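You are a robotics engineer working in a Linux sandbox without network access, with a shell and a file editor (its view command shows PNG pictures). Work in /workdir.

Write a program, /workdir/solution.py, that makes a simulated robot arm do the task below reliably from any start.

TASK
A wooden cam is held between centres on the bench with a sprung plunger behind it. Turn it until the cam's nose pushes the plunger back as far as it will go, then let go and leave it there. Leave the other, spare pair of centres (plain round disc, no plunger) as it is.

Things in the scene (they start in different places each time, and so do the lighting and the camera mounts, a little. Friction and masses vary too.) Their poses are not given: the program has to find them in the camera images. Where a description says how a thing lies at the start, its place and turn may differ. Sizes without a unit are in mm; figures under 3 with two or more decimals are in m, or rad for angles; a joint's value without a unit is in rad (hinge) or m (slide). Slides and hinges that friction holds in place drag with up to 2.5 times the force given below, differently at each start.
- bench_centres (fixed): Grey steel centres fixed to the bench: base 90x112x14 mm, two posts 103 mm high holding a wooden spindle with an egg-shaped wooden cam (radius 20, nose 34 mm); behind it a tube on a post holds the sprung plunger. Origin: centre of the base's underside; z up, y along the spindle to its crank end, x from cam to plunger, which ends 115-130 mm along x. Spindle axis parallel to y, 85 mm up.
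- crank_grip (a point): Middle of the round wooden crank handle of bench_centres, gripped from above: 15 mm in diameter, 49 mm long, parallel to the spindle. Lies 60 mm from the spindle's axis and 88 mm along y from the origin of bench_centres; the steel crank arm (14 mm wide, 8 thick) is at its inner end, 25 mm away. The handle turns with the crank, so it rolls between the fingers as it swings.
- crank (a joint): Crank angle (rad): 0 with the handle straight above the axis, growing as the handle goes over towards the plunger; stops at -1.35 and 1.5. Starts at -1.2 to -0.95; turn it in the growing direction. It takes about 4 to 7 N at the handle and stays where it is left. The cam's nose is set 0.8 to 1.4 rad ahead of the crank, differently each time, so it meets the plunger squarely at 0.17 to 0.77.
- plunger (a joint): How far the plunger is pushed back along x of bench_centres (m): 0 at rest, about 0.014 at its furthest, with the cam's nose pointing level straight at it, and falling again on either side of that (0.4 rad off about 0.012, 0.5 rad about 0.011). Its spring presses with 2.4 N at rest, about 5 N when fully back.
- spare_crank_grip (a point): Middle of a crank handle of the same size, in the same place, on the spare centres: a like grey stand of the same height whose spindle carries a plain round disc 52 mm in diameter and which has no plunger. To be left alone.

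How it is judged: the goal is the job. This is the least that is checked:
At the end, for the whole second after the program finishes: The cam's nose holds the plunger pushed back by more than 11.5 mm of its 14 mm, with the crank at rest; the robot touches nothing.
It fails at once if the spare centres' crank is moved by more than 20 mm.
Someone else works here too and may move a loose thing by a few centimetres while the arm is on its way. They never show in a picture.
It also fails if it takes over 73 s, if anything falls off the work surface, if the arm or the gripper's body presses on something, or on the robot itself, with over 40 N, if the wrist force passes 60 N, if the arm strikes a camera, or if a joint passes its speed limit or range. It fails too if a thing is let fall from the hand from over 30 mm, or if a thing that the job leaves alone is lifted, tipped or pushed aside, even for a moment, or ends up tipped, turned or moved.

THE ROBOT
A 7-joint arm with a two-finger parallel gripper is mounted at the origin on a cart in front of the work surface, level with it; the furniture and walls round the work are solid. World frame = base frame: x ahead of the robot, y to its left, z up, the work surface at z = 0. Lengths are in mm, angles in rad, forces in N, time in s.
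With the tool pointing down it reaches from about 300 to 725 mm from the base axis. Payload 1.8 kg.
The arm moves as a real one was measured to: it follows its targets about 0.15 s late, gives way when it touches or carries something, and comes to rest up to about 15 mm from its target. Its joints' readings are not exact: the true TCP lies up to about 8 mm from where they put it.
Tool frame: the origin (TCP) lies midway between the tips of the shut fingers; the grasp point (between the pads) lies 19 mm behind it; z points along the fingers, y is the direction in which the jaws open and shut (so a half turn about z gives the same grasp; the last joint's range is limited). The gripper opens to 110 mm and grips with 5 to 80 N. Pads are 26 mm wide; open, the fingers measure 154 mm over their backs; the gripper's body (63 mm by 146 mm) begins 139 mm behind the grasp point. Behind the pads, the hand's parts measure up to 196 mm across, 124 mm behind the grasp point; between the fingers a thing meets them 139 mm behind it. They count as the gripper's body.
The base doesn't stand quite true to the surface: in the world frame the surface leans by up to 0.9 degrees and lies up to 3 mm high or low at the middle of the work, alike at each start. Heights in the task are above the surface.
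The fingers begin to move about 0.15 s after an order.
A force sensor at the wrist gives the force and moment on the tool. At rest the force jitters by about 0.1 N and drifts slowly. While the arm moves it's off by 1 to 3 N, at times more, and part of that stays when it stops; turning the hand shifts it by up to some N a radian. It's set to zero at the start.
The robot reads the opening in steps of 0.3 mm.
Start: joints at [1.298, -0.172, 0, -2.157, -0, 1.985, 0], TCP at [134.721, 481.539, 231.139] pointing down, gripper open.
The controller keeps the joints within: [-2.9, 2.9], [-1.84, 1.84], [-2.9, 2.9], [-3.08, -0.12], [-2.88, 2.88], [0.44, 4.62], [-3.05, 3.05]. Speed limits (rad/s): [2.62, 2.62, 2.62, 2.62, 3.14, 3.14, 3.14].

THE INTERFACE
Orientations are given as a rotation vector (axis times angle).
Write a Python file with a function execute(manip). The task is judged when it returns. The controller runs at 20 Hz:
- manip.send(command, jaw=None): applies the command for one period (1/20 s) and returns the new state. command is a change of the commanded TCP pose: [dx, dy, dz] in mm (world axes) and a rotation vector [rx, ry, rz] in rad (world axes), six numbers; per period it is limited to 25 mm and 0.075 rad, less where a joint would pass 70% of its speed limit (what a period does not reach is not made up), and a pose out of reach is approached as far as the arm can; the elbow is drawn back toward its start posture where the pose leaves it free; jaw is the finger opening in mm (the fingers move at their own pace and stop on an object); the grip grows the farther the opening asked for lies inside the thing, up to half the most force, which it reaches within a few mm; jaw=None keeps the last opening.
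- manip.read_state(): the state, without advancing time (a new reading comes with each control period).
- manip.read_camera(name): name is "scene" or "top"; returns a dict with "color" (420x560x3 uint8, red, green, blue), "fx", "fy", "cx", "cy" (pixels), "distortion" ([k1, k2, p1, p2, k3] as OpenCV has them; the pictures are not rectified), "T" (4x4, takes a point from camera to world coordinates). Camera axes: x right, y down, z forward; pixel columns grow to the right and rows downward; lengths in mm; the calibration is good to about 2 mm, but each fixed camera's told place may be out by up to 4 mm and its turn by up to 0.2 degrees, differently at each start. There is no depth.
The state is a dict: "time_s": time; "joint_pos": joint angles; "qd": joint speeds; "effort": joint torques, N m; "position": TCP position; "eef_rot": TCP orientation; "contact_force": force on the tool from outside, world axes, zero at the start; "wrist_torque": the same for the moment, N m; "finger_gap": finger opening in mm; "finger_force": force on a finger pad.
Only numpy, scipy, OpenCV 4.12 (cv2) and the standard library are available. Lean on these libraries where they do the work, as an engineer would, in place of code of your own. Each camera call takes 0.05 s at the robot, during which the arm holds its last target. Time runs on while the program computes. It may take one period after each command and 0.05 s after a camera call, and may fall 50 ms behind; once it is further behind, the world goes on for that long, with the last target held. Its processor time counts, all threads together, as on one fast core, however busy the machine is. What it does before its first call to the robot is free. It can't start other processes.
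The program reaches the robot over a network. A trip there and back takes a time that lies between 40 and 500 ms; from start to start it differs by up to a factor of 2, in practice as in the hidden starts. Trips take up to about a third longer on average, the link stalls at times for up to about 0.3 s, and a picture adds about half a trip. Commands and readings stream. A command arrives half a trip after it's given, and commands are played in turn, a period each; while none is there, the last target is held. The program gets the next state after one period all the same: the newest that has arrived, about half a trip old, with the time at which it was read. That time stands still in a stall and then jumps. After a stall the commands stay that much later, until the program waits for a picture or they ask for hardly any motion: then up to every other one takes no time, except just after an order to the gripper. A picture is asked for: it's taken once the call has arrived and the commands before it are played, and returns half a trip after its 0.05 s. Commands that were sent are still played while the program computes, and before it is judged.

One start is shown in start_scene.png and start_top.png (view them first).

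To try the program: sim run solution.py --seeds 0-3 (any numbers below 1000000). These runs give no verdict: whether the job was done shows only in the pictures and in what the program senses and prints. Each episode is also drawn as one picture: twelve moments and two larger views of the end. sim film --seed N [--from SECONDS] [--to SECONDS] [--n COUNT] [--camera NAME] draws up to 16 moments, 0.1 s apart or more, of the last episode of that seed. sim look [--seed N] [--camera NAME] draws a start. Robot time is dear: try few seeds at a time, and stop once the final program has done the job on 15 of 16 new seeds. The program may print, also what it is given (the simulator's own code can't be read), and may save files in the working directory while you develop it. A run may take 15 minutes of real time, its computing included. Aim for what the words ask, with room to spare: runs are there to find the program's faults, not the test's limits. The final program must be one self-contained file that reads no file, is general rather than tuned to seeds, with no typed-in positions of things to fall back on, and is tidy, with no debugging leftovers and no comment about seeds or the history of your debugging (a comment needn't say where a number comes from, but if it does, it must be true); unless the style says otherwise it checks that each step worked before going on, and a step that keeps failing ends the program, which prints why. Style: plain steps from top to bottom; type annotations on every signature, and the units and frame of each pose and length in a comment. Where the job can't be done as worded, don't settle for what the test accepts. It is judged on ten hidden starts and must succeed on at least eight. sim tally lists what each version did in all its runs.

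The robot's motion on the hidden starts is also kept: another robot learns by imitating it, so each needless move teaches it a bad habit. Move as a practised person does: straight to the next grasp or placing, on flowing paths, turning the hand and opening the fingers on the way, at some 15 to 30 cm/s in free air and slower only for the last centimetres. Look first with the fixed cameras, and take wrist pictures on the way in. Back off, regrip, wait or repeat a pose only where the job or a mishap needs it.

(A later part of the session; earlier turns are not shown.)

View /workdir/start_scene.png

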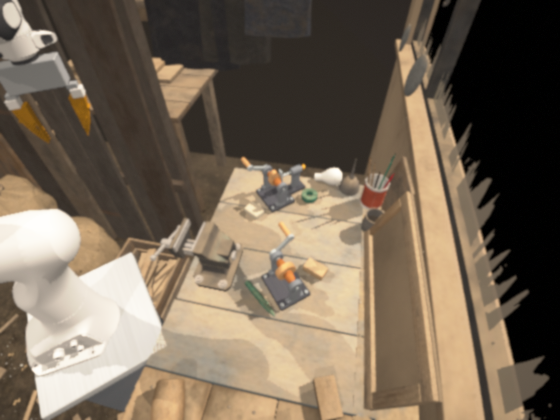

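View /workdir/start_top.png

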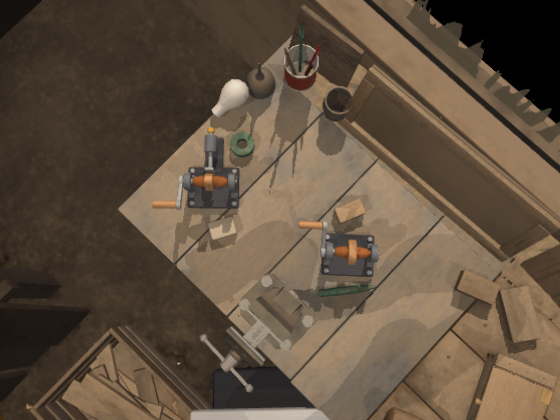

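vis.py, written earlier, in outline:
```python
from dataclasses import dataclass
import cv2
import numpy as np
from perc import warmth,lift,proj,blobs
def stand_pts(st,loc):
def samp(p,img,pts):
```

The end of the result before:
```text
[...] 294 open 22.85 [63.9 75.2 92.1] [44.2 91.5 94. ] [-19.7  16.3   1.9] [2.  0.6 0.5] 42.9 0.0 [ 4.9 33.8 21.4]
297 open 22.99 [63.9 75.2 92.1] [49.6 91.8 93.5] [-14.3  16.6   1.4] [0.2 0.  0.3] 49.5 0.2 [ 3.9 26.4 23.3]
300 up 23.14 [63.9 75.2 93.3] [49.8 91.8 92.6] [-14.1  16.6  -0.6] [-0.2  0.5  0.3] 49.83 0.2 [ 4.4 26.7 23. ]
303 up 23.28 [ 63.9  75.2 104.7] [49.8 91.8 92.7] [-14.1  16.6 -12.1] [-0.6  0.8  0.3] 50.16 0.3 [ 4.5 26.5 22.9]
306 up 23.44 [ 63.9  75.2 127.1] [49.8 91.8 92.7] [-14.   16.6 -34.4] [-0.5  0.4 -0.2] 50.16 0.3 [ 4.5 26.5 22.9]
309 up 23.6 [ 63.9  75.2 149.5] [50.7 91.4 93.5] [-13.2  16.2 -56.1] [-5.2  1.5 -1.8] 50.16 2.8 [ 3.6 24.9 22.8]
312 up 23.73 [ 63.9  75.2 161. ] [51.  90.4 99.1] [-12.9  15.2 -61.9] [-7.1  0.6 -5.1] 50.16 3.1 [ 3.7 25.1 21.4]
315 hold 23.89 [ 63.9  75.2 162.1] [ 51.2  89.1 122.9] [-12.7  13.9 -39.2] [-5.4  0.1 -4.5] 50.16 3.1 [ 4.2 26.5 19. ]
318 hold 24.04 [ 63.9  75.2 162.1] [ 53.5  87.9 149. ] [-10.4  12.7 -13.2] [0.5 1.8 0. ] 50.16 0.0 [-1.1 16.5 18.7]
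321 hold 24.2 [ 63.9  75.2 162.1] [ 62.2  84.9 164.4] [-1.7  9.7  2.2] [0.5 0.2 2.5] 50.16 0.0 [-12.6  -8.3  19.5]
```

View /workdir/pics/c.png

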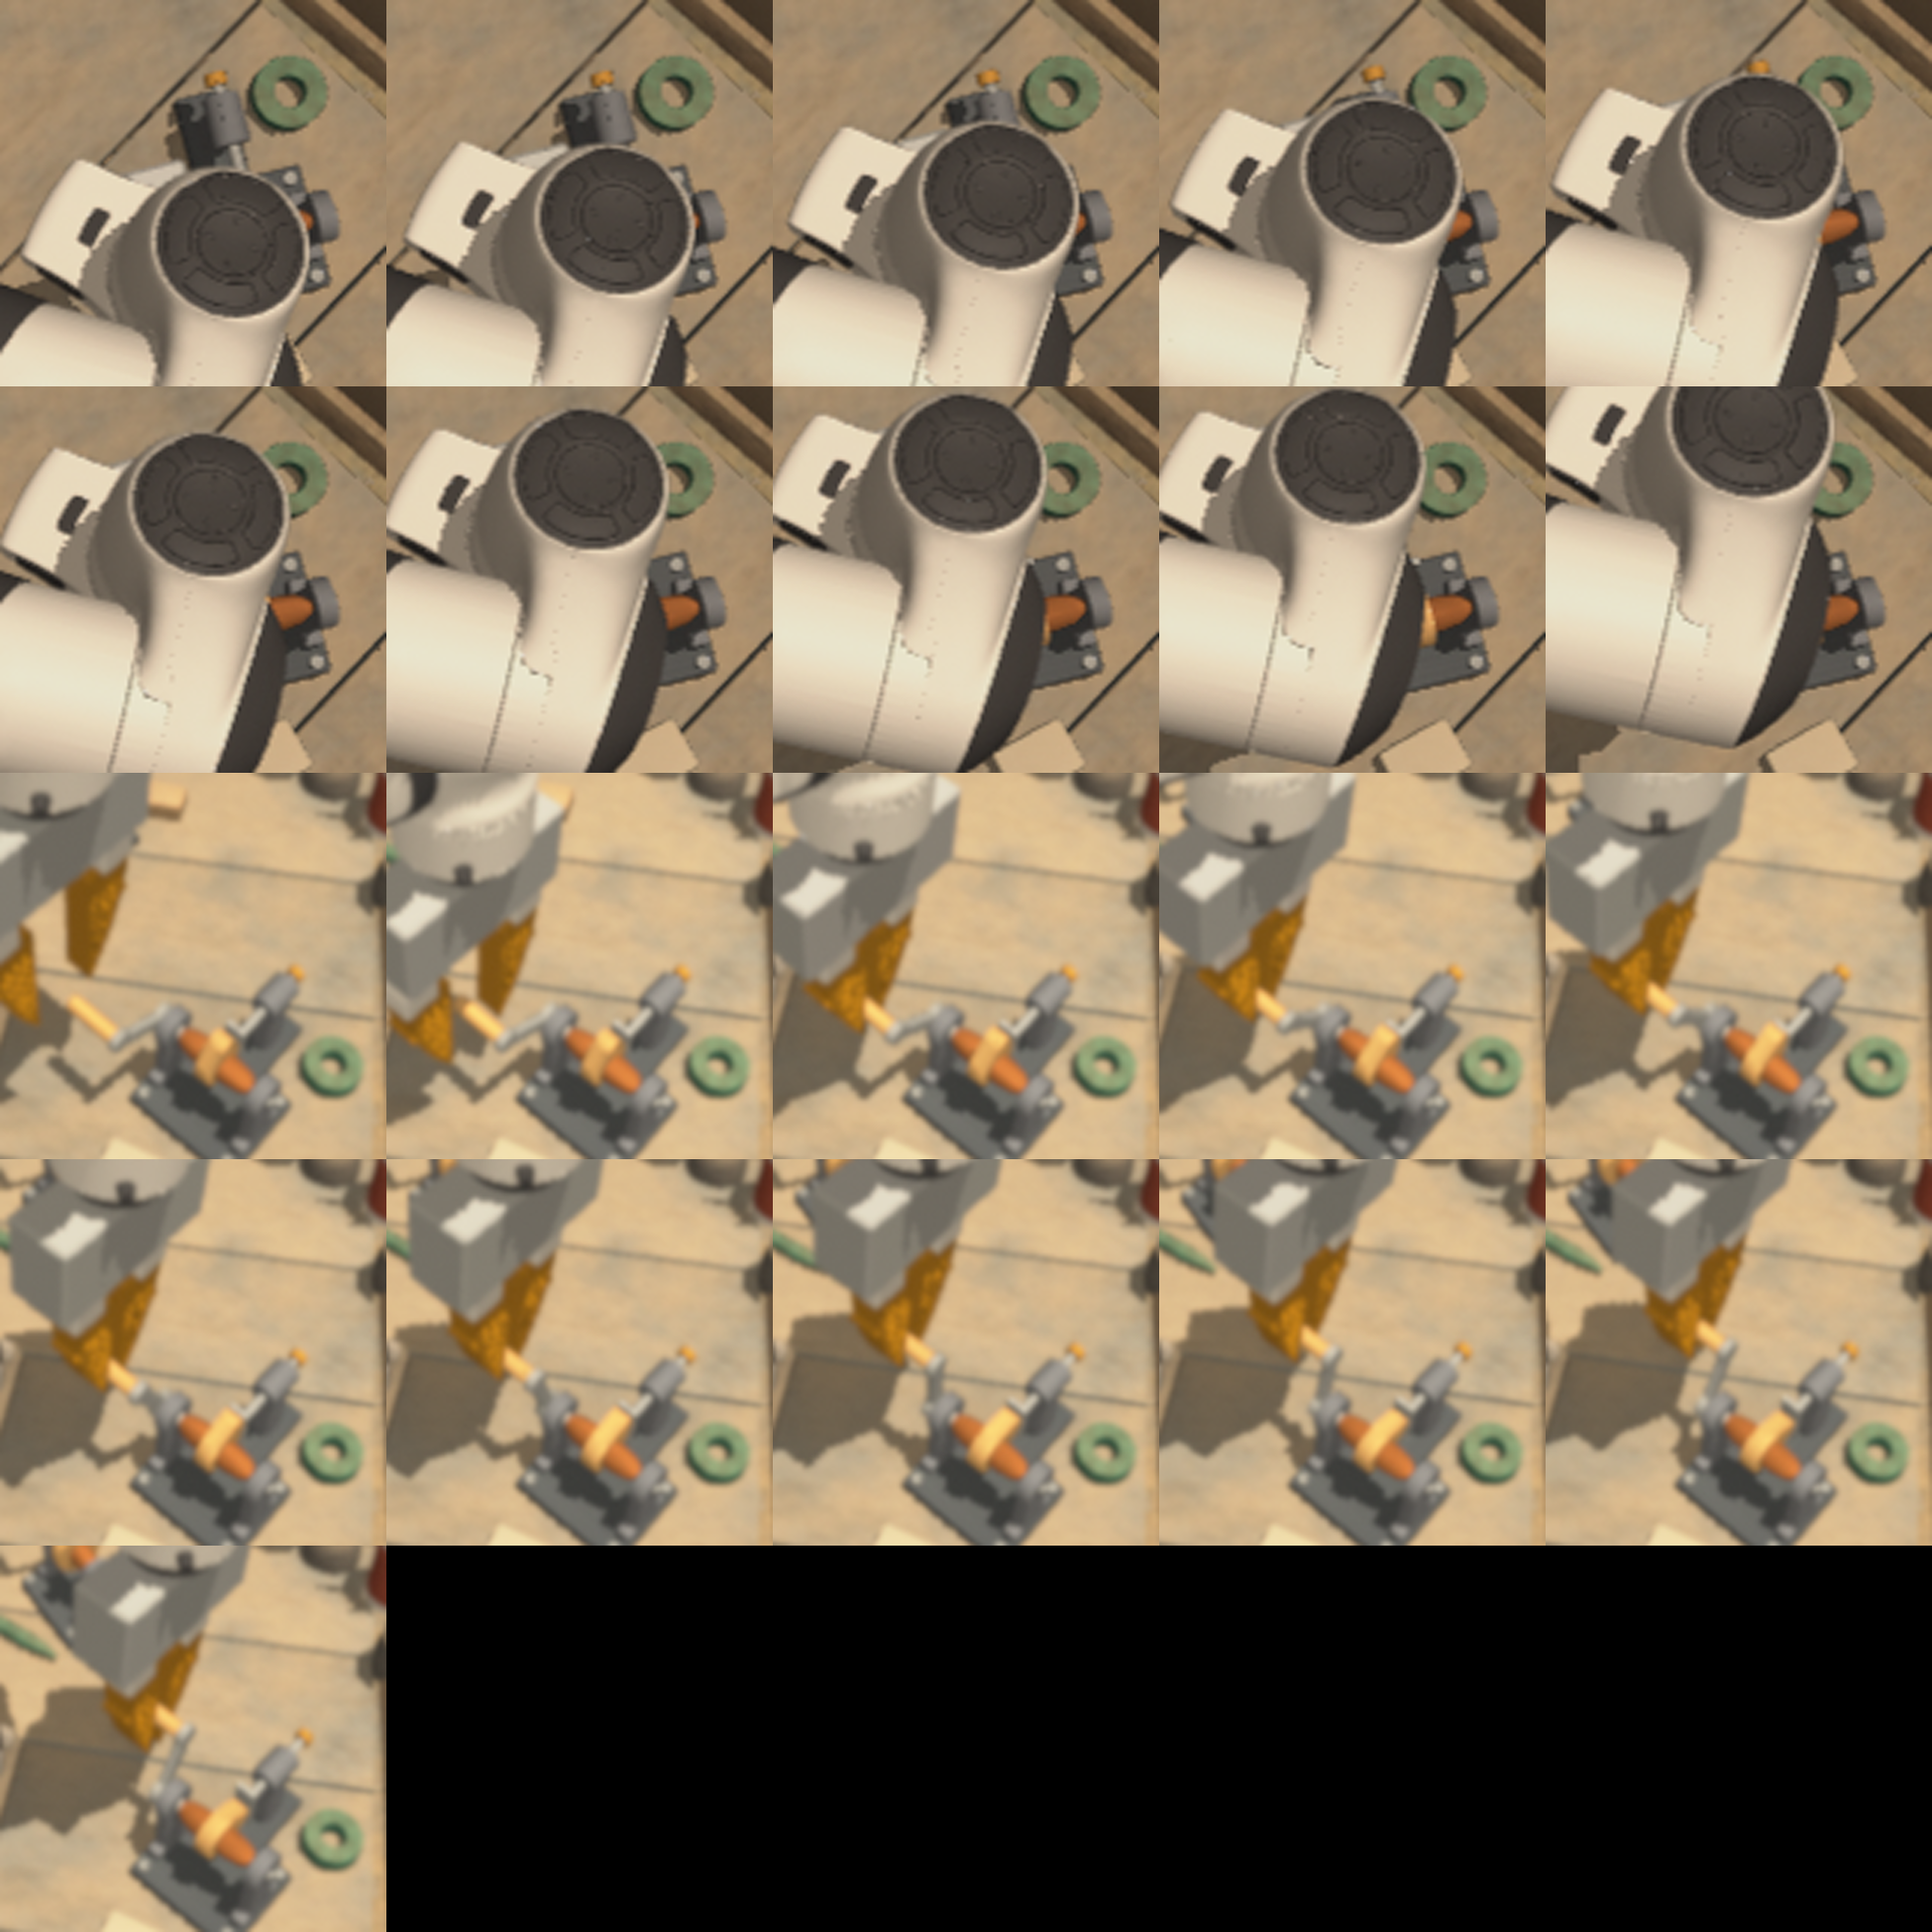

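```bash
cd /workdir; cat > an2.py <<'E'
import pickle,cv2,numpy as np,sys
from vis import *
np.set_printoptions(precision=2,suppress=True,linewidth=200)
D=pickle.load(open(sys.argv[1],'rb'));st=D['st']
c,s=np.cos(st[1]),np.sin(st[1]);Rz=np.array([[c,-s,0],[s,c,0],[0,0,1]])
def knob(p):
    w=warmth(p)
    u,v=np.meshgrid(np.arange(92,142,.5),np.arange(-20,20,.5))
    a=samp(p,w,stand_pts(st,np.stack([u,v,85+0*u],-1)))
    bg=np.median(a);pk=cv2.GaussianBlur(a,(0,0),4).max()
    m=np.clip(a-(bg+.4*(pk-bg)),0,None)
    return (m*u).sum()/m.sum(),(m*v).sum()/m.sum(),pk-bg,(m>0).sum()/4
ims=[]
print(knob(D['p']),D['th0'])
for tag,n,p in D['pics']:
    S=D['log'][min(n+1,len(D['log'])-1)][3]
    print(tag,'top' if p['fx']>500 else 'scene',np.array(knob(p)),(S['position']-st[0])@Rz,S['contact_force']@Rz)
    if p['fx']<500:
        u,v=np.meshgrid(np.arange(-80,80,.4),np.arange(180,60,-.4))
        im=samp(p,p['color'],stand_pts(st,np.stack([u,60+0*u,v],-1)))[...,::-1].copy()
        cv2.circle(im,(200,int(95/.4)),150,(0,255,0))
        for a in np.arange(-1.2,1,.2): cv2.circle(im,(int(200+150*np.sin(a)),int(95/.4-150*np.cos(a))),2,(255,0,0) if abs(a)>.01 else (0,0,255),-1)
        ims.append(im)
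while len(ims)%4:ims.append(ims[0]*0)
cv2.imwrite('pics/c.png',np.vstack([np.hstack(ims[i:i+4]) for i in range(0,len(ims),4)]))
E
python3 an2.py logs/5895a8.pkl
```

View /workdir/pics/c.png

```text
(np.float64(109.91024340902995), np.float64(0.0823225688079904), np.float32(0.76306504), np.float64(134.25)) -0.9899999999999995
hover scene [115.72  -5.31   0.62 147.  ] [-60.93 106.17 145.77] [ 0.55  0.49 -0.09]
down scene [115.66  -5.29   0.6  149.  ] [-50.57  91.72  91.22] [ 0.26  0.21 -0.3 ]
-0.5 top [109.93   0.06   0.76 135.25] [-41.51  91.82 100.6 ] [-7.02  0.82 -6.29]
-0.5 scene [115.67  -5.31   0.61 148.  ] [-41.51  91.82 100.6 ] [-7.02  0.82 -6.29]
-0.3 top [109.93   0.08   0.76 134.75] [-34.95  91.92 108.65] [-9.34  0.92 -3.2 ]
-0.3 scene [115.68  -5.31   0.61 147.5 ] [-34.95  91.92 108.65] [-9.34  0.92 -3.2 ]
-0.09999999999999998 top [110.81   0.12   0.77 133.75] [-30.1   92.01 113.24] [-13.23   1.11  -0.51]
-0.09999999999999998 scene [116.45  -5.27   0.63 152.5 ] [-30.1   92.01 113.24] [-13.23   1.11  -0.51]
0.10000000000000003 top [113.68   0.19   0.78 135.  ] [-22.87  92.1  118.16] [-15.69   1.3    4.24]
0.10000000000000003 scene [119.54  -5.33   0.6  155.5 ] [-22.87  92.1  118.16] [-15.69   1.3    4.24]
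0.3000000000000001 top [117.93  -0.66   0.77 119.5 ] [-11.93  92.11 123.11] [-16.73   1.76   9.96]
0.3000000000000001 scene [122.75  -5.32   0.59 156.75] [-11.93  92.11 123.11] [-16.73   1.76   9.96]
0.5 top [135.73  -7.98   0.19 387.75] [  4.73  91.91 122.83] [-13.06   1.63  11.3 ]
0.5 scene [126.86  -5.39   0.62 158.  ] [  4.73  91.91 122.83] [-13.06   1.63  11.3 ]
0.7 top [135.55 -16.17   0.04  52.25] [ 15.4   92.03 117.01] [-10.64   0.6    9.8 ]
0.7 scene [128.41  -5.42   0.61 158.  ] [ 15.4   92.03 117.01] [-10.64   0.6    9.8 ]
0.9000000000000001 top [112.48   0.53   0.01 553.  ] [ 26.68  92.04 108.74] [-9.28  0.75  9.19]
0.9000000000000001 scene [128.98  -5.45   0.59 157.5 ] [ 26.68  92.04 108.74] [-9.28  0.75  9.19]
1.1 top [118.98   1.3    0.01 553.5 ] [30.65 92.51 92.43] [-10.61   1.29   3.98]
1.1 scene [129.    -5.48   0.59 154.75] [30.65 92.51 92.43] [-10.61   1.29   3.98]
end top [116.21   6.87   0.02 230.5 ] [ 62.1   85.02 164.26] [0.56 0.13 0.74]
```

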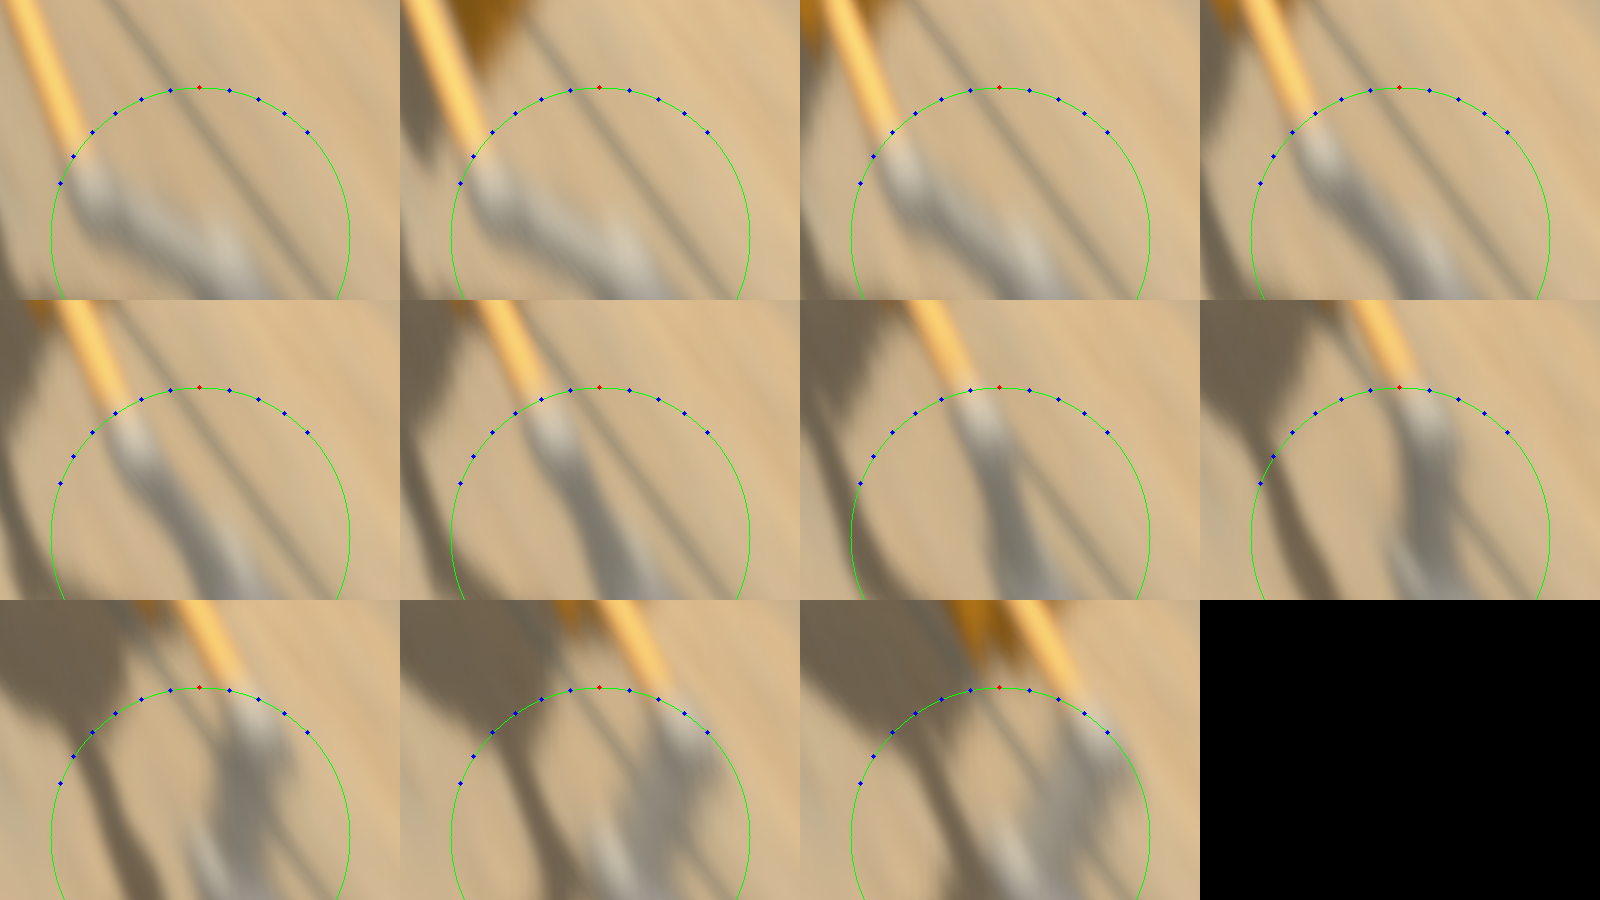

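```bash
cd /workdir; cat > an3.py <<'E'
import pickle,cv2,numpy as np,sys
from vis import *
np.set_printoptions(precision=2,suppress=True,linewidth=200)
D=pickle.load(open('logs/5895a8.pkl','rb'))
print(np.diff([l[3]['time_s'] for l in D['log']]))
rows=[]
for i in range(12):
    d=pickle.load(open(f'data/s{i}.pkl','rb'));w,res=find(d['top']);s,k=res[0];dd=k[0]-s[0];st=(s[0]*[1,1,0],np.arctan2(dd[1],dd[0]))
    p=d['scene']
    u,v=np.meshgrid(np.arange(80,160,.35),np.arange(40,-40,-.35))
    im=samp(p,p['color'].astype(np.float32),stand_pts(st,np.stack([u,v,85+0*u],-1)))
    kk=np.median(im[...,1]/im[...,2])
    y=np.minimum(im[...,1],im[...,0])-kk*im[...,2];l=np.log((np.minimum(im[...,1],im[...,0])+8)/(im[...,2]+8))-np.log(kk)
    print(i,kk,y.max(),l.max())
    cm=lambda a:cv2.applyColorMap(np.clip(a,0,255).astype(np.uint8),cv2.COLORMAP_TURBO)
    rows.append(np.hstack([im[...,::-1].astype(np.uint8),cm(y*2+80),cm(l*300+80)]))
cv2.imwrite('pics/c.png',np.vstack([np.hstack(rows[i:i+3]) for i in range(0,12,3)]))
E
python3 an3.py
```

View /workdir/pics/c.png

```text
[0.04 0.06 0.05 0.05 0.04 0.06 0.04 0.06 0.04 0.04 0.07 0.05 0.05 0.05 0.04 0.06 0.05 0.05 0.05 0.05 0.05 0.04 0.06 0.05 0.05 0.04 0.05 0.06 0.05 0.05 0.05 0.04 0.05 0.06 0.03 0.06 0.05 0.06 0.05
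 0.05 0.05 0.05 0.05 0.04 0.06 0.05 0.05 0.05 0.05 0.03 0.07 0.05 0.05 0.04 0.05 0.05 0.06 0.05 0.04 0.06 0.05 0.04 0.06 0.05 0.05 0.05 0.03 0.05 0.07 0.05 0.05 0.04 0.05 0.05 0.06 0.45 0.04 0.05
 0.06 0.05 0.03 0.07 0.05 0.04 0.06 0.05 0.05 0.04 0.06 0.03 0.07 0.05 0.05 0.05 0.05 0.05 0.04 0.06 0.05 0.05 0.05 0.04 0.06 0.04 0.05 0.06 0.05 0.04 0.05 0.46 0.05 0.05 0.04 0.05 0.06 0.04 0.05
 0.06 0.05 0.05 0.05 0.05 0.05 0.04 0.06 0.04 0.04 0.07 0.05 0.05 0.05 0.05 0.05 0.04 0.06 0.04 0.05 0.05 0.06 0.04 0.06 0.05 0.04 0.06 0.05 0.05 0.05 0.05 0.04 0.06 0.05 0.05 0.05 0.04 0.06 0.05
 0.05 0.05 0.05 0.04 0.06 0.05 0.04 0.87 0.05 0.05 0.05 0.05 0.05 0.04 0.05 0.06 0.05 0.05 0.05 0.04 0.06 0.04 0.82 0.07 0.05 0.05 0.05 0.04 0.06 0.05 0.05 0.04 0.06 0.05 0.04 0.06 0.05 0.81 0.06
 0.05 0.05 0.05 0.05 0.05 0.05 0.05 0.04 0.06 0.05 0.05 0.04 0.05 0.83 0.05 0.05 0.06 0.05 0.05 0.05 0.05 0.05 0.05 0.04 0.05 0.05 0.06 0.05 0.82 0.05 0.05 0.05 0.05 0.04 0.06 0.05 0.05 0.05 0.05
 0.05 0.04 0.06 0.05 0.83 0.05 0.05 0.04 0.04 0.07 0.05 0.03 0.06 0.05 0.06 0.04 0.06 0.05 0.05 0.82 0.05 0.05 0.05 0.05 0.03 0.07 0.04 0.06 0.05 0.05 0.05 0.04 0.06 0.04 0.83 0.06 0.05 0.04 0.05
 0.06 0.05 0.04 0.06 0.05 0.05 0.05 0.05 0.05 0.05 0.82 0.06 0.05 0.05 0.05 0.05 0.05 0.05 0.03 0.07 0.05 0.05 0.05 0.04 0.06 0.05 0.04 0.06 0.05 0.03 0.07 0.04 0.05 0.06 0.05 0.05 0.04 0.06 0.03
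 0.07 0.05 0.04 0.06 0.04 0.05 0.05 0.06 0.05 0.05]
0 1.1716855 74.81618 0.5571272
1 1.2564493 82.12234 0.55215204
2 1.1814979 87.26513 0.5457908
3 1.1619195 88.802956 0.6086134
4 1.1511948 91.97586 0.6176647
5 1.2135799 121.97874 0.6675706
6 1.161062 70.08895 0.4516915
7 1.1531607 110.62478 0.59860545
8 1.2376548 88.70058 0.60968804
9 1.1831778 86.60967 0.5860156
10 1.2495916 83.53185 0.57271886
11 1.2319797 61.29663 0.43464094
```

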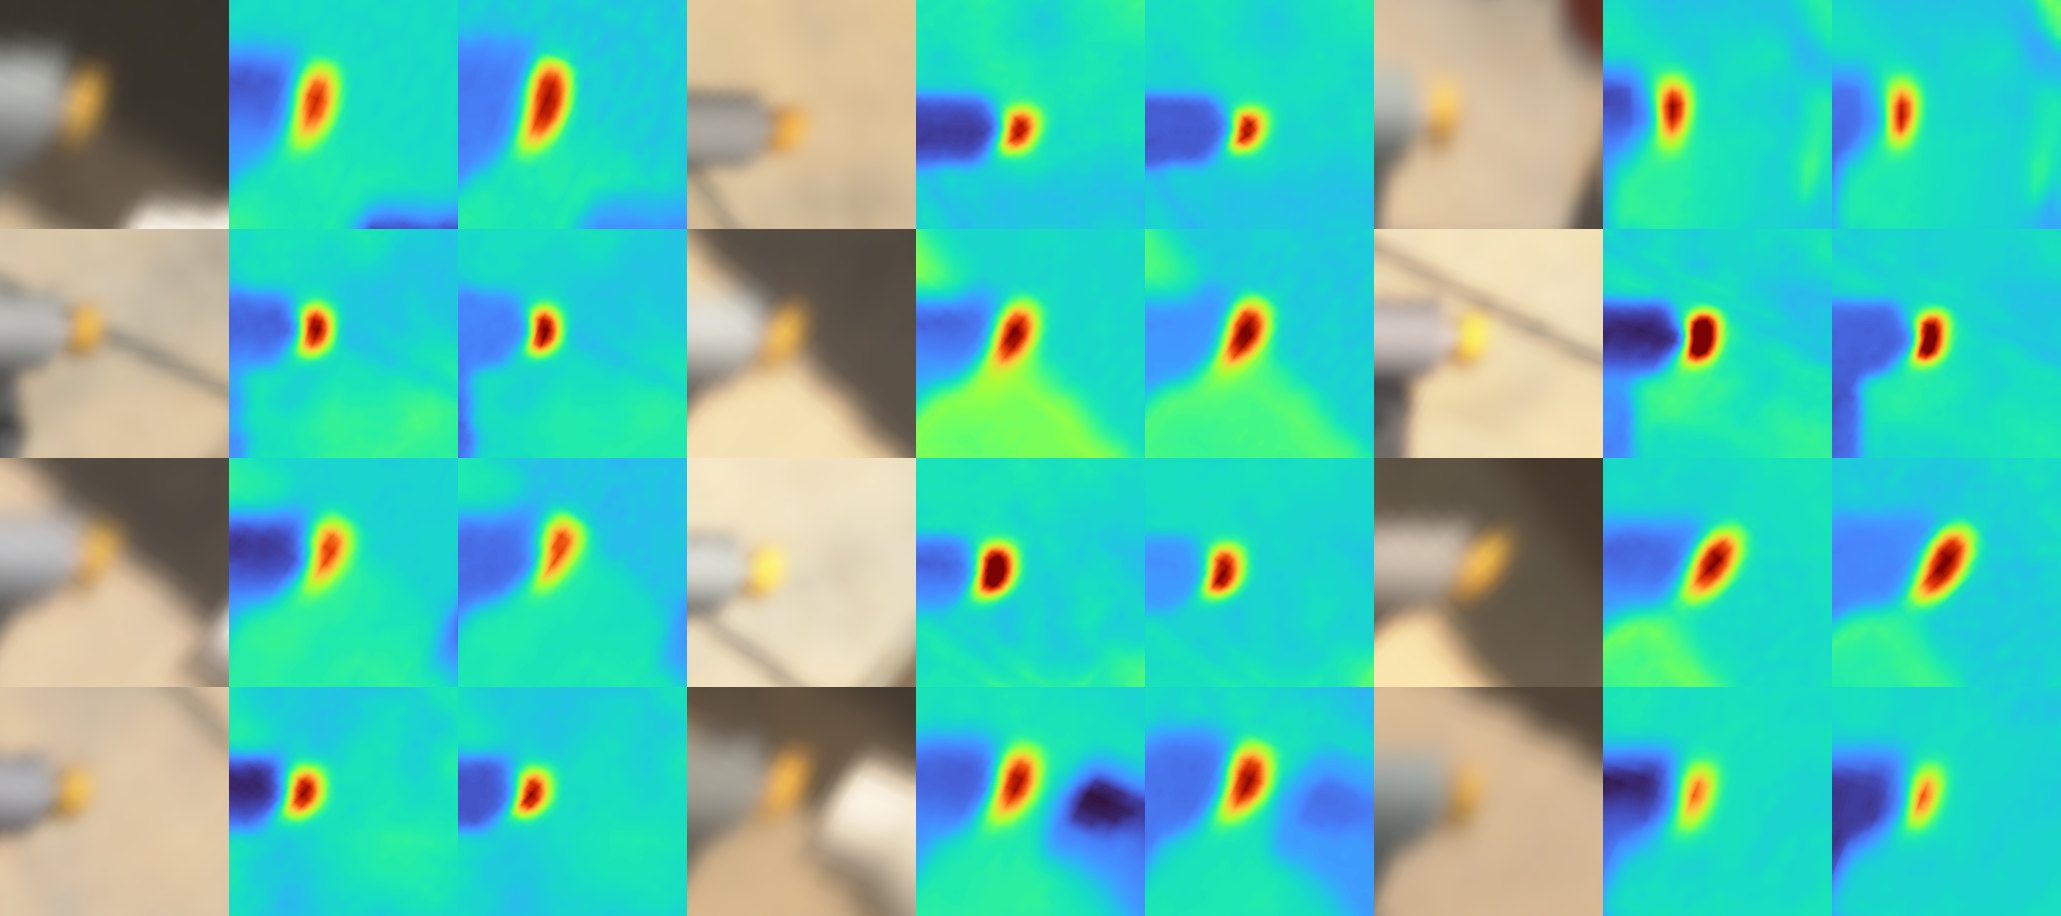

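```bash
cd /workdir; cat > solution.py <<'E'
"""Turn the cam on the bench centres until its nose holds the plunger fully back.

The top camera finds the stand that has a plunger, and its crank handle. The hand grips the
handle from above and cranks it part of the way. How far the plunger's yellow knob has moved by
then tells where the cam's nose is; the hand cranks on to there, checks, and lets go.

Units: mm, rad, N, s. Frames: "world" is the robot's base frame; "stand" is that of the bench
centres (x from cam to plunger, y along the spindle to the crank, z up from the bench).
"""
from dataclasses import dataclass
from typing import Any

import cv2
import numpy as np
from scipy.interpolate import BPoly
from scipy.spatial.transform import Rotation, Slerp

# The centres, stand frame.
AXIS_HEIGHT = 85.0              # mm, spindle and plunger
CRANK_RADIUS = 60.0             # mm
HANDLE_Y = 88.0                 # mm, middle of the handle
KNOB_X = 110.0                  # mm, middle of the plunger's knob at rest
FULL_TRAVEL = 13.7              # mm, plunger fully back
NOSE_OFFSET = 26.0              # mm, from the axis to the centre of the nose's rounding
PEAK_RANGE = (0.05, 0.9)        # rad, crank angles at which the nose may meet the plunger

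# The grasp and the turn.
GRIP_Y = 92.0                   # mm, stand frame; a little outboard, clear of the crank arm
GRIP_DEPTH = 27.0               # mm, handle behind the fingertips; room for it to roll
JAW_OPEN = 58.0                 # mm
JAW_GRIP = 11.0                 # mm; light enough for the handle to roll between the pads
LOOK_ANGLE = -0.15              # rad, crank angle with the plunger always on the cam's flank
PEAK_TOLERANCE = 0.15           # rad, worth 0.3 mm of the plunger's travel
TRAVEL_TOLERANCE = 1.2          # mm, allows for the cameras' error as well
TRIES = 3

# The arm.
PERIOD = 0.05                   # s
LAG = 9                         # periods from giving a command to reading its effect
CRUISE_SPEED = 290.0            # mm/s
CRANK_SPEED = 1.2               # rad/s
MAX_FORCE = 42.0                # N, at the wrist

Picture = dict[str, Any]        # as manip.read_camera returns it


class StepFailed(Exception):
    """A step could not be done; the message says why."""


@dataclass
class Stand:
    """Pose of the bench centres in the world frame."""
    origin: np.ndarray          # mm, world
    yaw: float                  # rad, about world z

    @property
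    def axes(self) -> np.ndarray:
        """Rotation matrix from the stand frame to the world frame."""
        return Rotation.from_euler("z", self.yaw).as_matrix()

    def to_world(self, points: np.ndarray) -> np.ndarray:
        """Points (..., 3) in mm, from the stand frame to the world frame."""
        return self.origin + points @ self.axes.T


# ---------------------------------------------------------------------------------- vision

def camera_matrix(picture: Picture) -> np.ndarray:
    """The camera's intrinsic matrix, in pixels."""
    return np.array([[picture["fx"], 0.0, picture["cx"]],
                     [0.0, picture["fy"], picture["cy"]],
                     [0.0, 0.0, 1.0]])


def back_project(picture: Picture, pixels: np.ndarray, height: float) -> np.ndarray:
    """World points (n, 3), mm, where the rays of pixels (n, 2) meet the level z = height."""
    rays = cv2.undistortPoints(pixels.astype(float), camera_matrix(picture), picture["distortion"])
    rays = cv2.convertPointsToHomogeneous(rays)[:, 0] @ picture["T"][:3, :3].T
    eye = picture["T"][:3, 3]
    return eye + rays * (height - eye[2]) / rays[:, 2:]


def colours_at(picture: Picture, points: np.ndarray) -> np.ndarray:
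    """Colours (rows, cols, 3) that the picture shows at a grid of world points, mm."""
    in_camera = (points.reshape(-1, 3) - picture["T"][:3, 3]) @ picture["T"][:3, :3]
    pixels, _ = cv2.projectPoints(in_camera, np.zeros(3), np.zeros(3), camera_matrix(picture),
                                  picture["distortion"])
    pixels = pixels.reshape(*points.shape[:2], 2).astype(np.float32)
    return cv2.remap(picture["color"].astype(np.float32), pixels, None, cv2.INTER_LINEAR)


def warmth(colours: np.ndarray) -> np.ndarray:
    """Log ratio of red to blue: high on the turned wood and the knob, in light or shade."""
    return np.log((colours[..., 0] + 8.0) / (colours[..., 2] + 8.0))


def warm_blobs(picture: Picture, level: float) -> list[tuple[np.ndarray, np.ndarray, float]]:
    """Patches warmer than the bench by level, taken to lie at the spindle's height.

    Each is its centre (mm, world), the unit vector along it (world xy) and its length (mm).
    """
    warm = warmth(picture["color"])
    rows, cols = warm.shape
    bench = np.median(warm[rows // 3:2 * rows // 3, cols // 3:2 * cols // 3])
    # Closing joins the spindle's halves across the paler cam.
    mask = cv2.morphologyEx((warm > bench + level).astype(np.uint8), cv2.MORPH_CLOSE,
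                            np.ones((13, 13), np.uint8))
    count, labels, stats, _ = cv2.connectedComponentsWithStats(mask)
    blobs = []
    for label in range(1, count):
        if 10 <= stats[label, cv2.CC_STAT_AREA] <= 1000:
            points = back_project(picture, np.argwhere(labels == label)[:, ::-1], AXIS_HEIGHT)
            variances, directions = np.linalg.eigh(np.cov(points[:, :2].T))
            blobs.append((points.mean(axis=0), directions[:, 1], np.sqrt(12.0 * variances[1])))
    return blobs


def find_stand(top: Picture) -> Stand | None:
    """The stand whose spindle has a plunger's knob square behind it; the spare has none."""
    for level in (0.45, 0.38, 0.52):
        blobs = warm_blobs(top, level)
        spindles = [(centre, along) for centre, along, length in blobs if 50.0 < length < 85.0]
        knobs = [centre for centre, _, length in blobs if length < 22.0]
        for centre, along in spindles:
            for knob in knobs:
                to_knob = (knob - centre)[:2]       # mm, world
                if abs(np.linalg.norm(to_knob) - KNOB_X) < 6.0 and abs(to_knob @ along) < 12.0:
                    return Stand(centre * [1.0, 1.0, 0.0], np.arctan2(to_knob[1], to_knob[0]))
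    return None


def on_crank_circle(angle: float, y: float) -> np.ndarray:
    """Point of the handle's axis (mm, stand frame) at a crank angle (rad) and a given y (mm)."""
    return np.array([CRANK_RADIUS * np.sin(angle), y, AXIS_HEIGHT + CRANK_RADIUS * np.cos(angle)])


def find_crank_angle(top: Picture, stand: Stand) -> float | None:
    """Crank angle (rad) at which a handle-sized strip stands out best from its two sides."""
    across = np.arange(-12.0, 12.5)                 # mm, stand x from the handle's axis
    x, y = np.meshgrid(across, np.arange(-18.0, 19.0, 4.0))
    strip = np.dstack([x, y, np.zeros_like(x)])     # mm, stand axes, from the handle's middle
    angles = np.arange(-1.25, -0.8, 0.01)
    contrasts = []
    for angle in angles:
        points = stand.to_world(on_crank_circle(angle, HANDLE_Y) + strip)
        profile = warmth(colours_at(top, points)).mean(axis=0)
        contrasts.append(profile[abs(across) <= 6.0].mean() - profile[abs(across) >= 9.0].mean())
    return float(angles[np.argmax(contrasts)]) if max(contrasts) > 0.12 else None


def find_knob(picture: Picture, stand: Stand) -> np.ndarray | None:
    """Middle of the plunger's yellow knob as this camera places it: x, y in mm, stand frame."""
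    x, y = np.meshgrid(KNOB_X + np.arange(-22.0, 38.0, 0.75), np.arange(-30.0, 30.0, 0.75))
    colours = colours_at(picture, stand.to_world(np.dstack([x, y, np.full_like(x, AXIS_HEIGHT)])))
    red_green, blue = colours[..., :2].min(axis=2), colours[..., 2] + 1.0
    yellow = red_green - np.median(red_green / blue) * blue
    # A top hat keeps knob-sized spots and drops larger yellowish things behind them.
    spots = cv2.morphologyEx(np.maximum(yellow, 0.0), cv2.MORPH_TOPHAT, np.ones((29, 29), np.uint8))
    peak = np.unravel_index(np.argmax(cv2.GaussianBlur(spots, (0, 0), 3.0)), spots.shape)
    if spots[peak] < 20.0:
        return None
    weights = np.maximum(spots - 0.4 * spots[peak], 0.0)
    weights *= np.hypot(x - x[peak], y - y[peak]) < 16.0
    return np.array([np.average(x, weights=weights), np.average(y, weights=weights)])


def look_at_bench(manip: Any) -> tuple[Stand, float, dict[str, np.ndarray]]:
    """The stand, its crank angle (rad) and, by camera, the knob at rest (mm, stand frame)."""
    for _ in range(TRIES):
        top = manip.read_camera("top")
        stand = find_stand(top)
        angle = find_crank_angle(top, stand) if stand else None
        if angle is not None:
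            pictures = {"scene": manip.read_camera("scene"), "top": top}
            knobs = {name: find_knob(picture, stand) for name, picture in pictures.items()}
            return stand, angle, {name: knob for name, knob in knobs.items() if knob is not None}
    raise StepFailed("the centres with the plunger, or their crank handle, were not seen")


def measure_travel(manip: Any, stand: Stand, knob_at_rest: dict[str, np.ndarray]) -> float:
    """How far the plunger is pushed back (mm), from the first camera that sees its knob."""
    for _ in range(TRIES):
        for name, rest in knob_at_rest.items():
            knob = find_knob(manip.read_camera(name), stand)
            if knob is not None:
                travel, aside = knob - rest         # mm, stand frame
                if -1.5 < travel < FULL_TRAVEL + 2.0 and abs(aside) < 3.0:
                    return float(travel)
    raise StepFailed("no camera sees the plunger's knob")


def fit_peak_angle(looks: list[tuple[float, float]]) -> float:
    """Crank angle (rad) of full travel that best explains pairs of angle (rad) and travel (mm)."""
    angles, travels = np.array(looks).T
    peaks = np.arange(*PEAK_RANGE, 0.005)
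    expected = FULL_TRAVEL - NOSE_OFFSET * (1.0 - np.cos(angles - peaks[:, None]))
    return float(peaks[np.argmin(((np.maximum(expected, 0.0) - travels) ** 2).sum(axis=1))])


# ---------------------------------------------------------------------------------- motion

class Arm:
    """Streams TCP targets, and remembers them so that late readings can be set against them."""

    def __init__(self, manip: Any) -> None:
        self.manip = manip
        self.state = manip.read_state()
        self.target = self.position                                     # mm, world
        self.target_rotation = self.rotation                            # tool to world
        self.sent = [self.target]                                       # mm, world, by period
        self.lag = LAG                                                  # periods

    @property
    def position(self) -> np.ndarray:
        """The TCP as last read: mm, world."""
        return np.array(self.state["position"])

    @property
    def rotation(self) -> Rotation:
        """The tool's orientation as last read: tool to world."""
        return Rotation.from_rotvec(self.state["eef_rot"])

    @property
    def shortfall(self) -> np.ndarray:
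        """How far the TCP stays behind the target it is acting on: mm, world."""
        return self.sent[max(len(self.sent) - 1 - self.lag, 0)] - self.position

    def step(self, target: np.ndarray, rotation: Rotation | None = None,
             jaw: float | None = None) -> None:
        """Command a TCP target (mm, world), orientation (tool to world) and jaw (mm) for a period."""
        rotation = self.target_rotation if rotation is None else rotation
        turn = (rotation * self.target_rotation.inv()).as_rotvec()
        state = self.manip.send(np.r_[target - self.target, turn], jaw)
        if state["time_s"] == self.state["time_s"]:     # the link stalls; commands stay later
            self.lag = min(self.lag + 1, 2 * LAG)
        self.state, self.target, self.target_rotation = state, target, rotation
        self.sent.append(target)
        if np.linalg.norm(state["contact_force"]) > MAX_FORCE:
            raise StepFailed("the force on the hand grew too large")

    def catch_up(self) -> None:
        """To be called after a picture, by when every command has been played."""
        self.state = self.manip.read_state()
        self.sent, self.lag = [self.target], LAG


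def ease(count: int) -> np.ndarray:
    """Shares of a move, one per period, that start and end at rest."""
    return 0.5 - 0.5 * np.cos(np.pi * np.arange(1, count + 1) / count)


def plan_reach(start: np.ndarray, goal: np.ndarray) -> np.ndarray:
    """TCP points (mm, world), one per period: level above the bench's things, then down to goal."""
    above = np.array([goal[0], goal[1], start[2]])
    controls = np.array([start, (start + above) / 2.0, above, above, above, goal])
    curve = BPoly(controls[:, None], [0.0, 1.0])(np.linspace(0.0, 1.0, 500))
    done = np.r_[0.0, np.cumsum(np.linalg.norm(np.diff(curve, axis=0), axis=1))]     # mm
    left = done[-1] - done                                                           # mm
    speed = np.minimum.reduce([np.sqrt(1200.0 * done + 100.0), np.full_like(done, CRUISE_SPEED),
                               np.sqrt(150.0 * left + 100.0 + (1.3 * left) ** 2)])   # mm/s
    times = np.r_[0.0, np.cumsum(2.0 * np.diff(done) / (speed[1:] + speed[:-1]))]    # s
    ticks = np.arange(PERIOD, times[-1] + PERIOD, PERIOD)
    return np.column_stack([np.interp(ticks, times, column) for column in curve.T])


def reach(arm: Arm, stand: Stand, angle: float) -> None:
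    """Bring the open fingers round the handle, which stands at a crank angle (rad)."""
    goal = stand.to_world(on_crank_circle(angle, GRIP_Y)) - [0.0, 0.0, GRIP_DEPTH]   # mm, world
    # Tool down, jaws across the handle: of the two such grasps, the one with less to turn.
    grasps = [Rotation.from_euler("xz", [np.pi, stand.yaw + side * np.pi / 2]) for side in (1, -1)]
    grasp = min(grasps, key=lambda rotation: (rotation * arm.rotation.inv()).magnitude())
    path = plan_reach(arm.target, goal)
    turning = Slerp([0.0, 1.0], Rotation.concatenate([arm.target_rotation, grasp]))
    shares = np.r_[ease(3 * len(path) // 4), np.ones(len(path))]

    # The arm stops short of its targets; on the last stretch aim beyond them by as much.
    lead = np.zeros(3)                                                               # mm, world
    for point, share in zip(path, shares):
        if np.linalg.norm(point - goal) < 150.0:
            lead += 0.15 * (np.clip(arm.shortfall, -25.0, 25.0) - lead)
        arm.step(point + lead, turning(share), JAW_OPEN)
    for _ in range(60):
        miss = (arm.target - arm.shortfall - goal) @ stand.axes                      # mm, stand
        if np.all(abs(miss) < 4.0) and np.linalg.norm(arm.position - goal) < 15.0:
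            return
        lead += 0.15 * (np.clip(arm.shortfall, -30.0, 30.0) - lead)
        arm.step(goal + lead)
    raise StepFailed("the hand did not arrive at the handle")


def holds_handle(arm: Arm) -> bool:
    """Whether the fingers press on something of the handle's thickness."""
    return arm.state["finger_gap"] < 18.0 and arm.state["finger_force"] > 4.0


def grip(arm: Arm) -> None:
    """Close the fingers on the handle."""
    for _ in range(50):
        arm.step(arm.target, jaw=JAW_GRIP)
        if holds_handle(arm):
            return
    raise StepFailed(f"the fingers did not close on the handle (gap {arm.state['finger_gap']:.0f} mm)")


class Crank:
    """The crank while the hand holds it; the place of the pads gives its angle."""

    def __init__(self, arm: Arm, stand: Stand, angle: float) -> None:
        """Start from the crank angle (rad) at which the handle has just been gripped."""
        self.arm, self.stand = arm, stand
        handle = stand.to_world(on_crank_circle(angle, GRIP_Y))         # mm, world
        self.pad_offset = self.pads() - handle                          # mm, world
        self.target_offset = arm.target - handle                        # mm, world
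        self.asked = angle                                              # rad, leads under load
        self.course = angle                                             # rad

    def pads(self) -> np.ndarray:
        """The point between the pads that took the handle: mm, world."""
        return self.arm.position - self.arm.rotation.apply([0.0, 0.0, GRIP_DEPTH])

    def angle(self) -> float:
        """Crank angle (rad) from the handle's x alone, since it rolls up and down the pads."""
        x = (self.pads() - self.pad_offset - self.stand.origin) @ self.stand.axes[:, 0]
        return float(np.arcsin(np.clip(x / CRANK_RADIUS, -0.98, 0.98)))

    def turn_to(self, goal: float) -> None:
        """Crank to an angle (rad), pulling along the tangent as far ahead as the drag needs."""
        asked = [self.asked]                                            # rad, by period
        sense = np.sign(goal - self.angle())
        speed = 0.0                                                     # rad/s
        for _ in range(160):
            # Where the crank will be once the commands under way have taken effect.
            coming = self.angle() + self.asked - asked[max(len(asked) - 1 - self.arm.lag, 0)]
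            left = sense * (goal - coming)
            if left < 0.04 and sense * (goal - self.angle()) < 0.15:
                return
            speed = min(speed + 6.0 * PERIOD, CRANK_SPEED, 5.0 * max(left, 0.0))
            self.asked += sense * speed * PERIOD
            self.course += 0.3 * (coming - self.course)
            asked.append(self.asked)
            tangent = np.array([np.cos(self.course), 0.0, -np.sin(self.course)])
            lead = CRANK_RADIUS * (self.asked - self.course) * tangent  # mm, stand
            aim = self.stand.to_world(on_crank_circle(self.course, GRIP_Y) + lead)
            self.arm.step(aim + self.target_offset)
            if not holds_handle(self.arm):
                raise StepFailed("the handle slipped out of the fingers")
        raise StepFailed("the crank would not turn")


def let_go(arm: Arm) -> None:
    """Take the load off the handle, open the fingers and rise clear of it."""
    loaded, relaxed = arm.target, arm.position                          # mm, world
    for count, share in enumerate(ease(7)):
        arm.step(loaded + share * (relaxed - loaded), jaw=JAW_OPEN if count >= 4 else None)
    for _ in range(40):
        if arm.state["finger_gap"] > 20.0:
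            break
        arm.step(relaxed, jaw=JAW_OPEN)
    else:
        raise StepFailed("the fingers did not open")
    for share in ease(14):
        arm.step(relaxed + [0.0, 0.0, 80.0 * share])


# ---------------------------------------------------------------------------------- the job

def turn_cam(manip: Any) -> float:
    """Do the job and return the plunger's final travel (mm)."""
    # 1. Look at the bench.
    stand, start_angle, knob_at_rest = look_at_bench(manip)

    # 2. Grip the handle.
    arm = Arm(manip)
    reach(arm, stand, start_angle)
    grip(arm)

    # 3. Crank onto the cam's flank, see where the nose must be, and crank on until it is there.
    crank = Crank(arm, stand, start_angle)
    goal, looks = LOOK_ANGLE, []
    for _ in range(1 + TRIES):
        crank.turn_to(goal)
        travel = measure_travel(manip, stand, knob_at_rest)
        arm.catch_up()
        looks.append((crank.angle(), travel))
        goal = fit_peak_angle(looks)
        print(f"crank {crank.angle():.2f} rad, plunger {travel:.1f} mm, peak at {goal:.2f} rad")
        if abs(goal - crank.angle()) < PEAK_TOLERANCE and travel > FULL_TRAVEL - TRAVEL_TOLERANCE:
            break

    # 4. Let go, and see that the plunger stays fully back.
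    let_go(arm)
    return measure_travel(manip, stand, knob_at_rest)


def execute(manip: Any) -> None:
    """Entry point."""
    try:
        print(f"Done: the cam holds the plunger {turn_cam(manip):.1f} mm back.")
    except StepFailed as reason:
        print(f"Stopped: {reason}.")
E
cat > wrap_tail.py <<'E'

import pickle,hashlib
_execute=execute
class Spy:
    def __init__(s,m): s.m=m;s.log=[];s.pics=[]
    def read_state(s): return s.m.read_state()
    def read_camera(s,n):
        p=s.m.read_camera(n);s.pics.append((n,len(s.log),p,s.m.read_state()));return p
    def send(s,c,jaw=None):
        S=s.m.send(c,jaw);s.log.append((np.array(c),jaw,S));return S
def execute(manip):
    spy=Spy(manip)
    try: _execute(spy)
    finally:
        for _ in range(8): spy.send(np.zeros(6))
        spy.read_camera('top');spy.read_camera('scene')
        name=hashlib.md5(spy.pics[0][2]['T'].tobytes()).hexdigest()[:6];print(name)
        pickle.dump((spy.log,spy.pics),open(f'logs/w_{name}.pkl','wb'))
E
cat > t1.py <<'E'
import pickle,time,numpy as np
from solution import *
np.set_printoptions(precision=2,suppress=True,linewidth=200)
for i in range(12):
    d=pickle.load(open(f'data/s{i}.pkl','rb'));t=time.process_time()
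    st=find_stand(d['top']);a=find_crank_angle(d['top'],st);t1=time.process_time()
    k=find_knob(d['scene'],st);t2=time.process_time()
    print(i,st,round(a,2),find_knob(d['top'],st),k,round(t1-t,3),round(t2-t1,3))
D=pickle.load(open('logs/5895a8.pkl','rb'));st=find_stand(D['p'])
for tag,n,p in D['pics']: print(tag,p['fx']>500,find_knob(p,st))
P=plan_reach(np.array([134.,481,230]),np.array([430.,-150,85]))
print(len(P));print(np.c_[P-P[-1],np.r_[0,np.linalg.norm(np.diff(P,axis=0),axis=1)*20]][::2])
E
python3 t1.py
```

```text
0 Stand(origin=array([627.  , 122.03,   0.  ]), yaw=np.float64(-0.23857142916851026)) -1.07 [111.05   0.4 ] [110.14   4.14] 0.115 0.014
1 Stand(origin=array([ 495.23, -226.75,    0.  ]), yaw=np.float64(0.23105103446256683)) -1.0 [110.09  -0.61] [116.15  -5.35] 0.087 0.009
2 Stand(origin=array([651.79, -38.15,   0.  ]), yaw=np.float64(-0.7404506014701092)) -0.97 [111.05   1.28] [104.47   1.78] 0.091 0.009
3 Stand(origin=array([ 479.68, -207.18,    0.  ]), yaw=np.float64(-0.320508916304606)) -1.04 [110.63  -0.37] [110.3    4.97] 0.09 0.008
4 Stand(origin=array([545.71, 109.53,   0.  ]), yaw=np.float64(0.05388264418188669)) -1.05 [109.93   0.06] [114.31   2.86] 0.094 0.009
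5 Stand(origin=array([ 453.3 , -195.34,    0.  ]), yaw=np.float64(-0.3050800638139754)) -0.96 [110.12  -0.77] [114.51   2.18] 0.098 0.008
6 Stand(origin=array([582.54,  79.18,   0.  ]), yaw=np.float64(-0.05233635539783114)) -1.06 [110.46   0.31] [114.91   7.41] 0.1 0.013
7 Stand(origin=array([ 499.24, -210.99,    0.  ]), yaw=np.float64(-0.12741054818300035)) -1.07 [110.18  -0.22] [107.68   0.71] 0.074 0.007
8 Stand(origin=array([567.75, 108.33,   0.  ]), yaw=np.float64(0.15437739175919232)) -1.13 [110.78  -0.18] [118.59   3.14] 0.113 0.008
9 Stand(origin=array([ 502.62, -131.08,    0.  ]), yaw=np.float64(0.031768920680476605)) -0.94 [110.39  -0.42] [106.31   3.28] 0.096 0.007
10 Stand(origin=array([607.01,  75.52,   0.  ]), yaw=np.float64(-0.1697591671942173)) -1.12 [110.04   0.24] [115.07   6.4 ] 0.076 0.007
11 Stand(origin=array([550.92,  86.91,   0.  ]), yaw=np.float64(-0.2335327774755544)) -1.05 [110.36   1.32] [112.7    2.62] 0.081 0.008
hover False [116.14  -5.33]
down False [116.11  -5.32]
-0.5 True [110.12  -0.65]
-0.5 False [116.11  -5.36]
-0.3 True [110.11  -0.6 ]
-0.3 False [116.12  -5.37]
-0.09999999999999998 True [110.93  -0.52]
-0.09999999999999998 False [116.91  -5.37]
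0.10000000000000003 True [113.88  -0.43]
0.10000000000000003 False [119.99  -5.39]
0.3000000000000001 True [117.89  -1.16]
0.3000000000000001 False [123.16  -5.43]
0.5 True [124.87 -26.53]
0.5 False [127.26  -5.47]
0.7 True [140.6  -25.54]
0.7 False [128.79  -5.47]
0.9000000000000001 True None
0.9000000000000001 False [129.35  -5.43]
1.1 True [141.71 -28.57]
1.1 False [129.38  -5.49]
end True None
82
[[-295.2   629.29  145.      0.  ]
 [-292.46  623.46  145.     85.  ]
 [-286.97  611.75  145.    145.18]
 [-278.9   594.54  145.    204.88]
 [-268.29  571.92  145.    265.09]
 [-256.01  545.75  145.    290.  ]
 [-243.69  519.5   145.    290.  ]
 [-231.38  493.24  145.    290.  ]
 [-219.06  466.99  145.    290.  ]
 [-206.75  440.73  145.    290.  ]
 [-194.43  414.48  144.99  290.  ]
 [-182.11  388.22  144.98  290.  ]
 [-169.8   361.97  144.97  290.  ]
 [-157.48  335.71  144.95  290.  ]
 [-145.17  309.46  144.92  290.  ]
 [-132.85  283.2   144.88  290.  ]
 [-120.53  256.95  144.81  290.  ]
 [-108.22  230.69  144.71  290.  ]
 [ -95.9   204.44  144.55  290.  ]
 [ -83.59  178.19  144.31  290.  ]
 [ -71.27  151.93  143.95  290.  ]
 [ -58.96  125.68  143.38  290.  ]
 [ -46.65   99.44  142.45  290.  ]
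 [ -34.35   73.23  140.84  290.  ]
 [ -22.33   47.6   137.77  279.55]
 [ -11.91   25.39  131.72  244.55]
 [  -4.37    9.32  118.99  213.09]
 [  -1.33    2.82  101.18  186.8 ]
 [  -0.44    0.94   84.43  163.09]
 [  -0.16    0.33   69.74  141.95]
 [  -0.06    0.12   56.97  123.21]
 [  -0.02    0.04   45.9   106.58]
 [  -0.01    0.02   36.37   91.75]
 [  -0.      0.     28.2    78.48]
 [  -0.      0.     21.27   66.44]
 [  -0.      0.     15.43   55.68]
 [  -0.      0.     10.63   45.64]
 [  -0.      0.      6.74   36.37]
 [  -0.      0.      3.74   27.97]
 [  -0.      0.      1.51   20.64]
 [  -0.      0.      0.09   13.95]]
```

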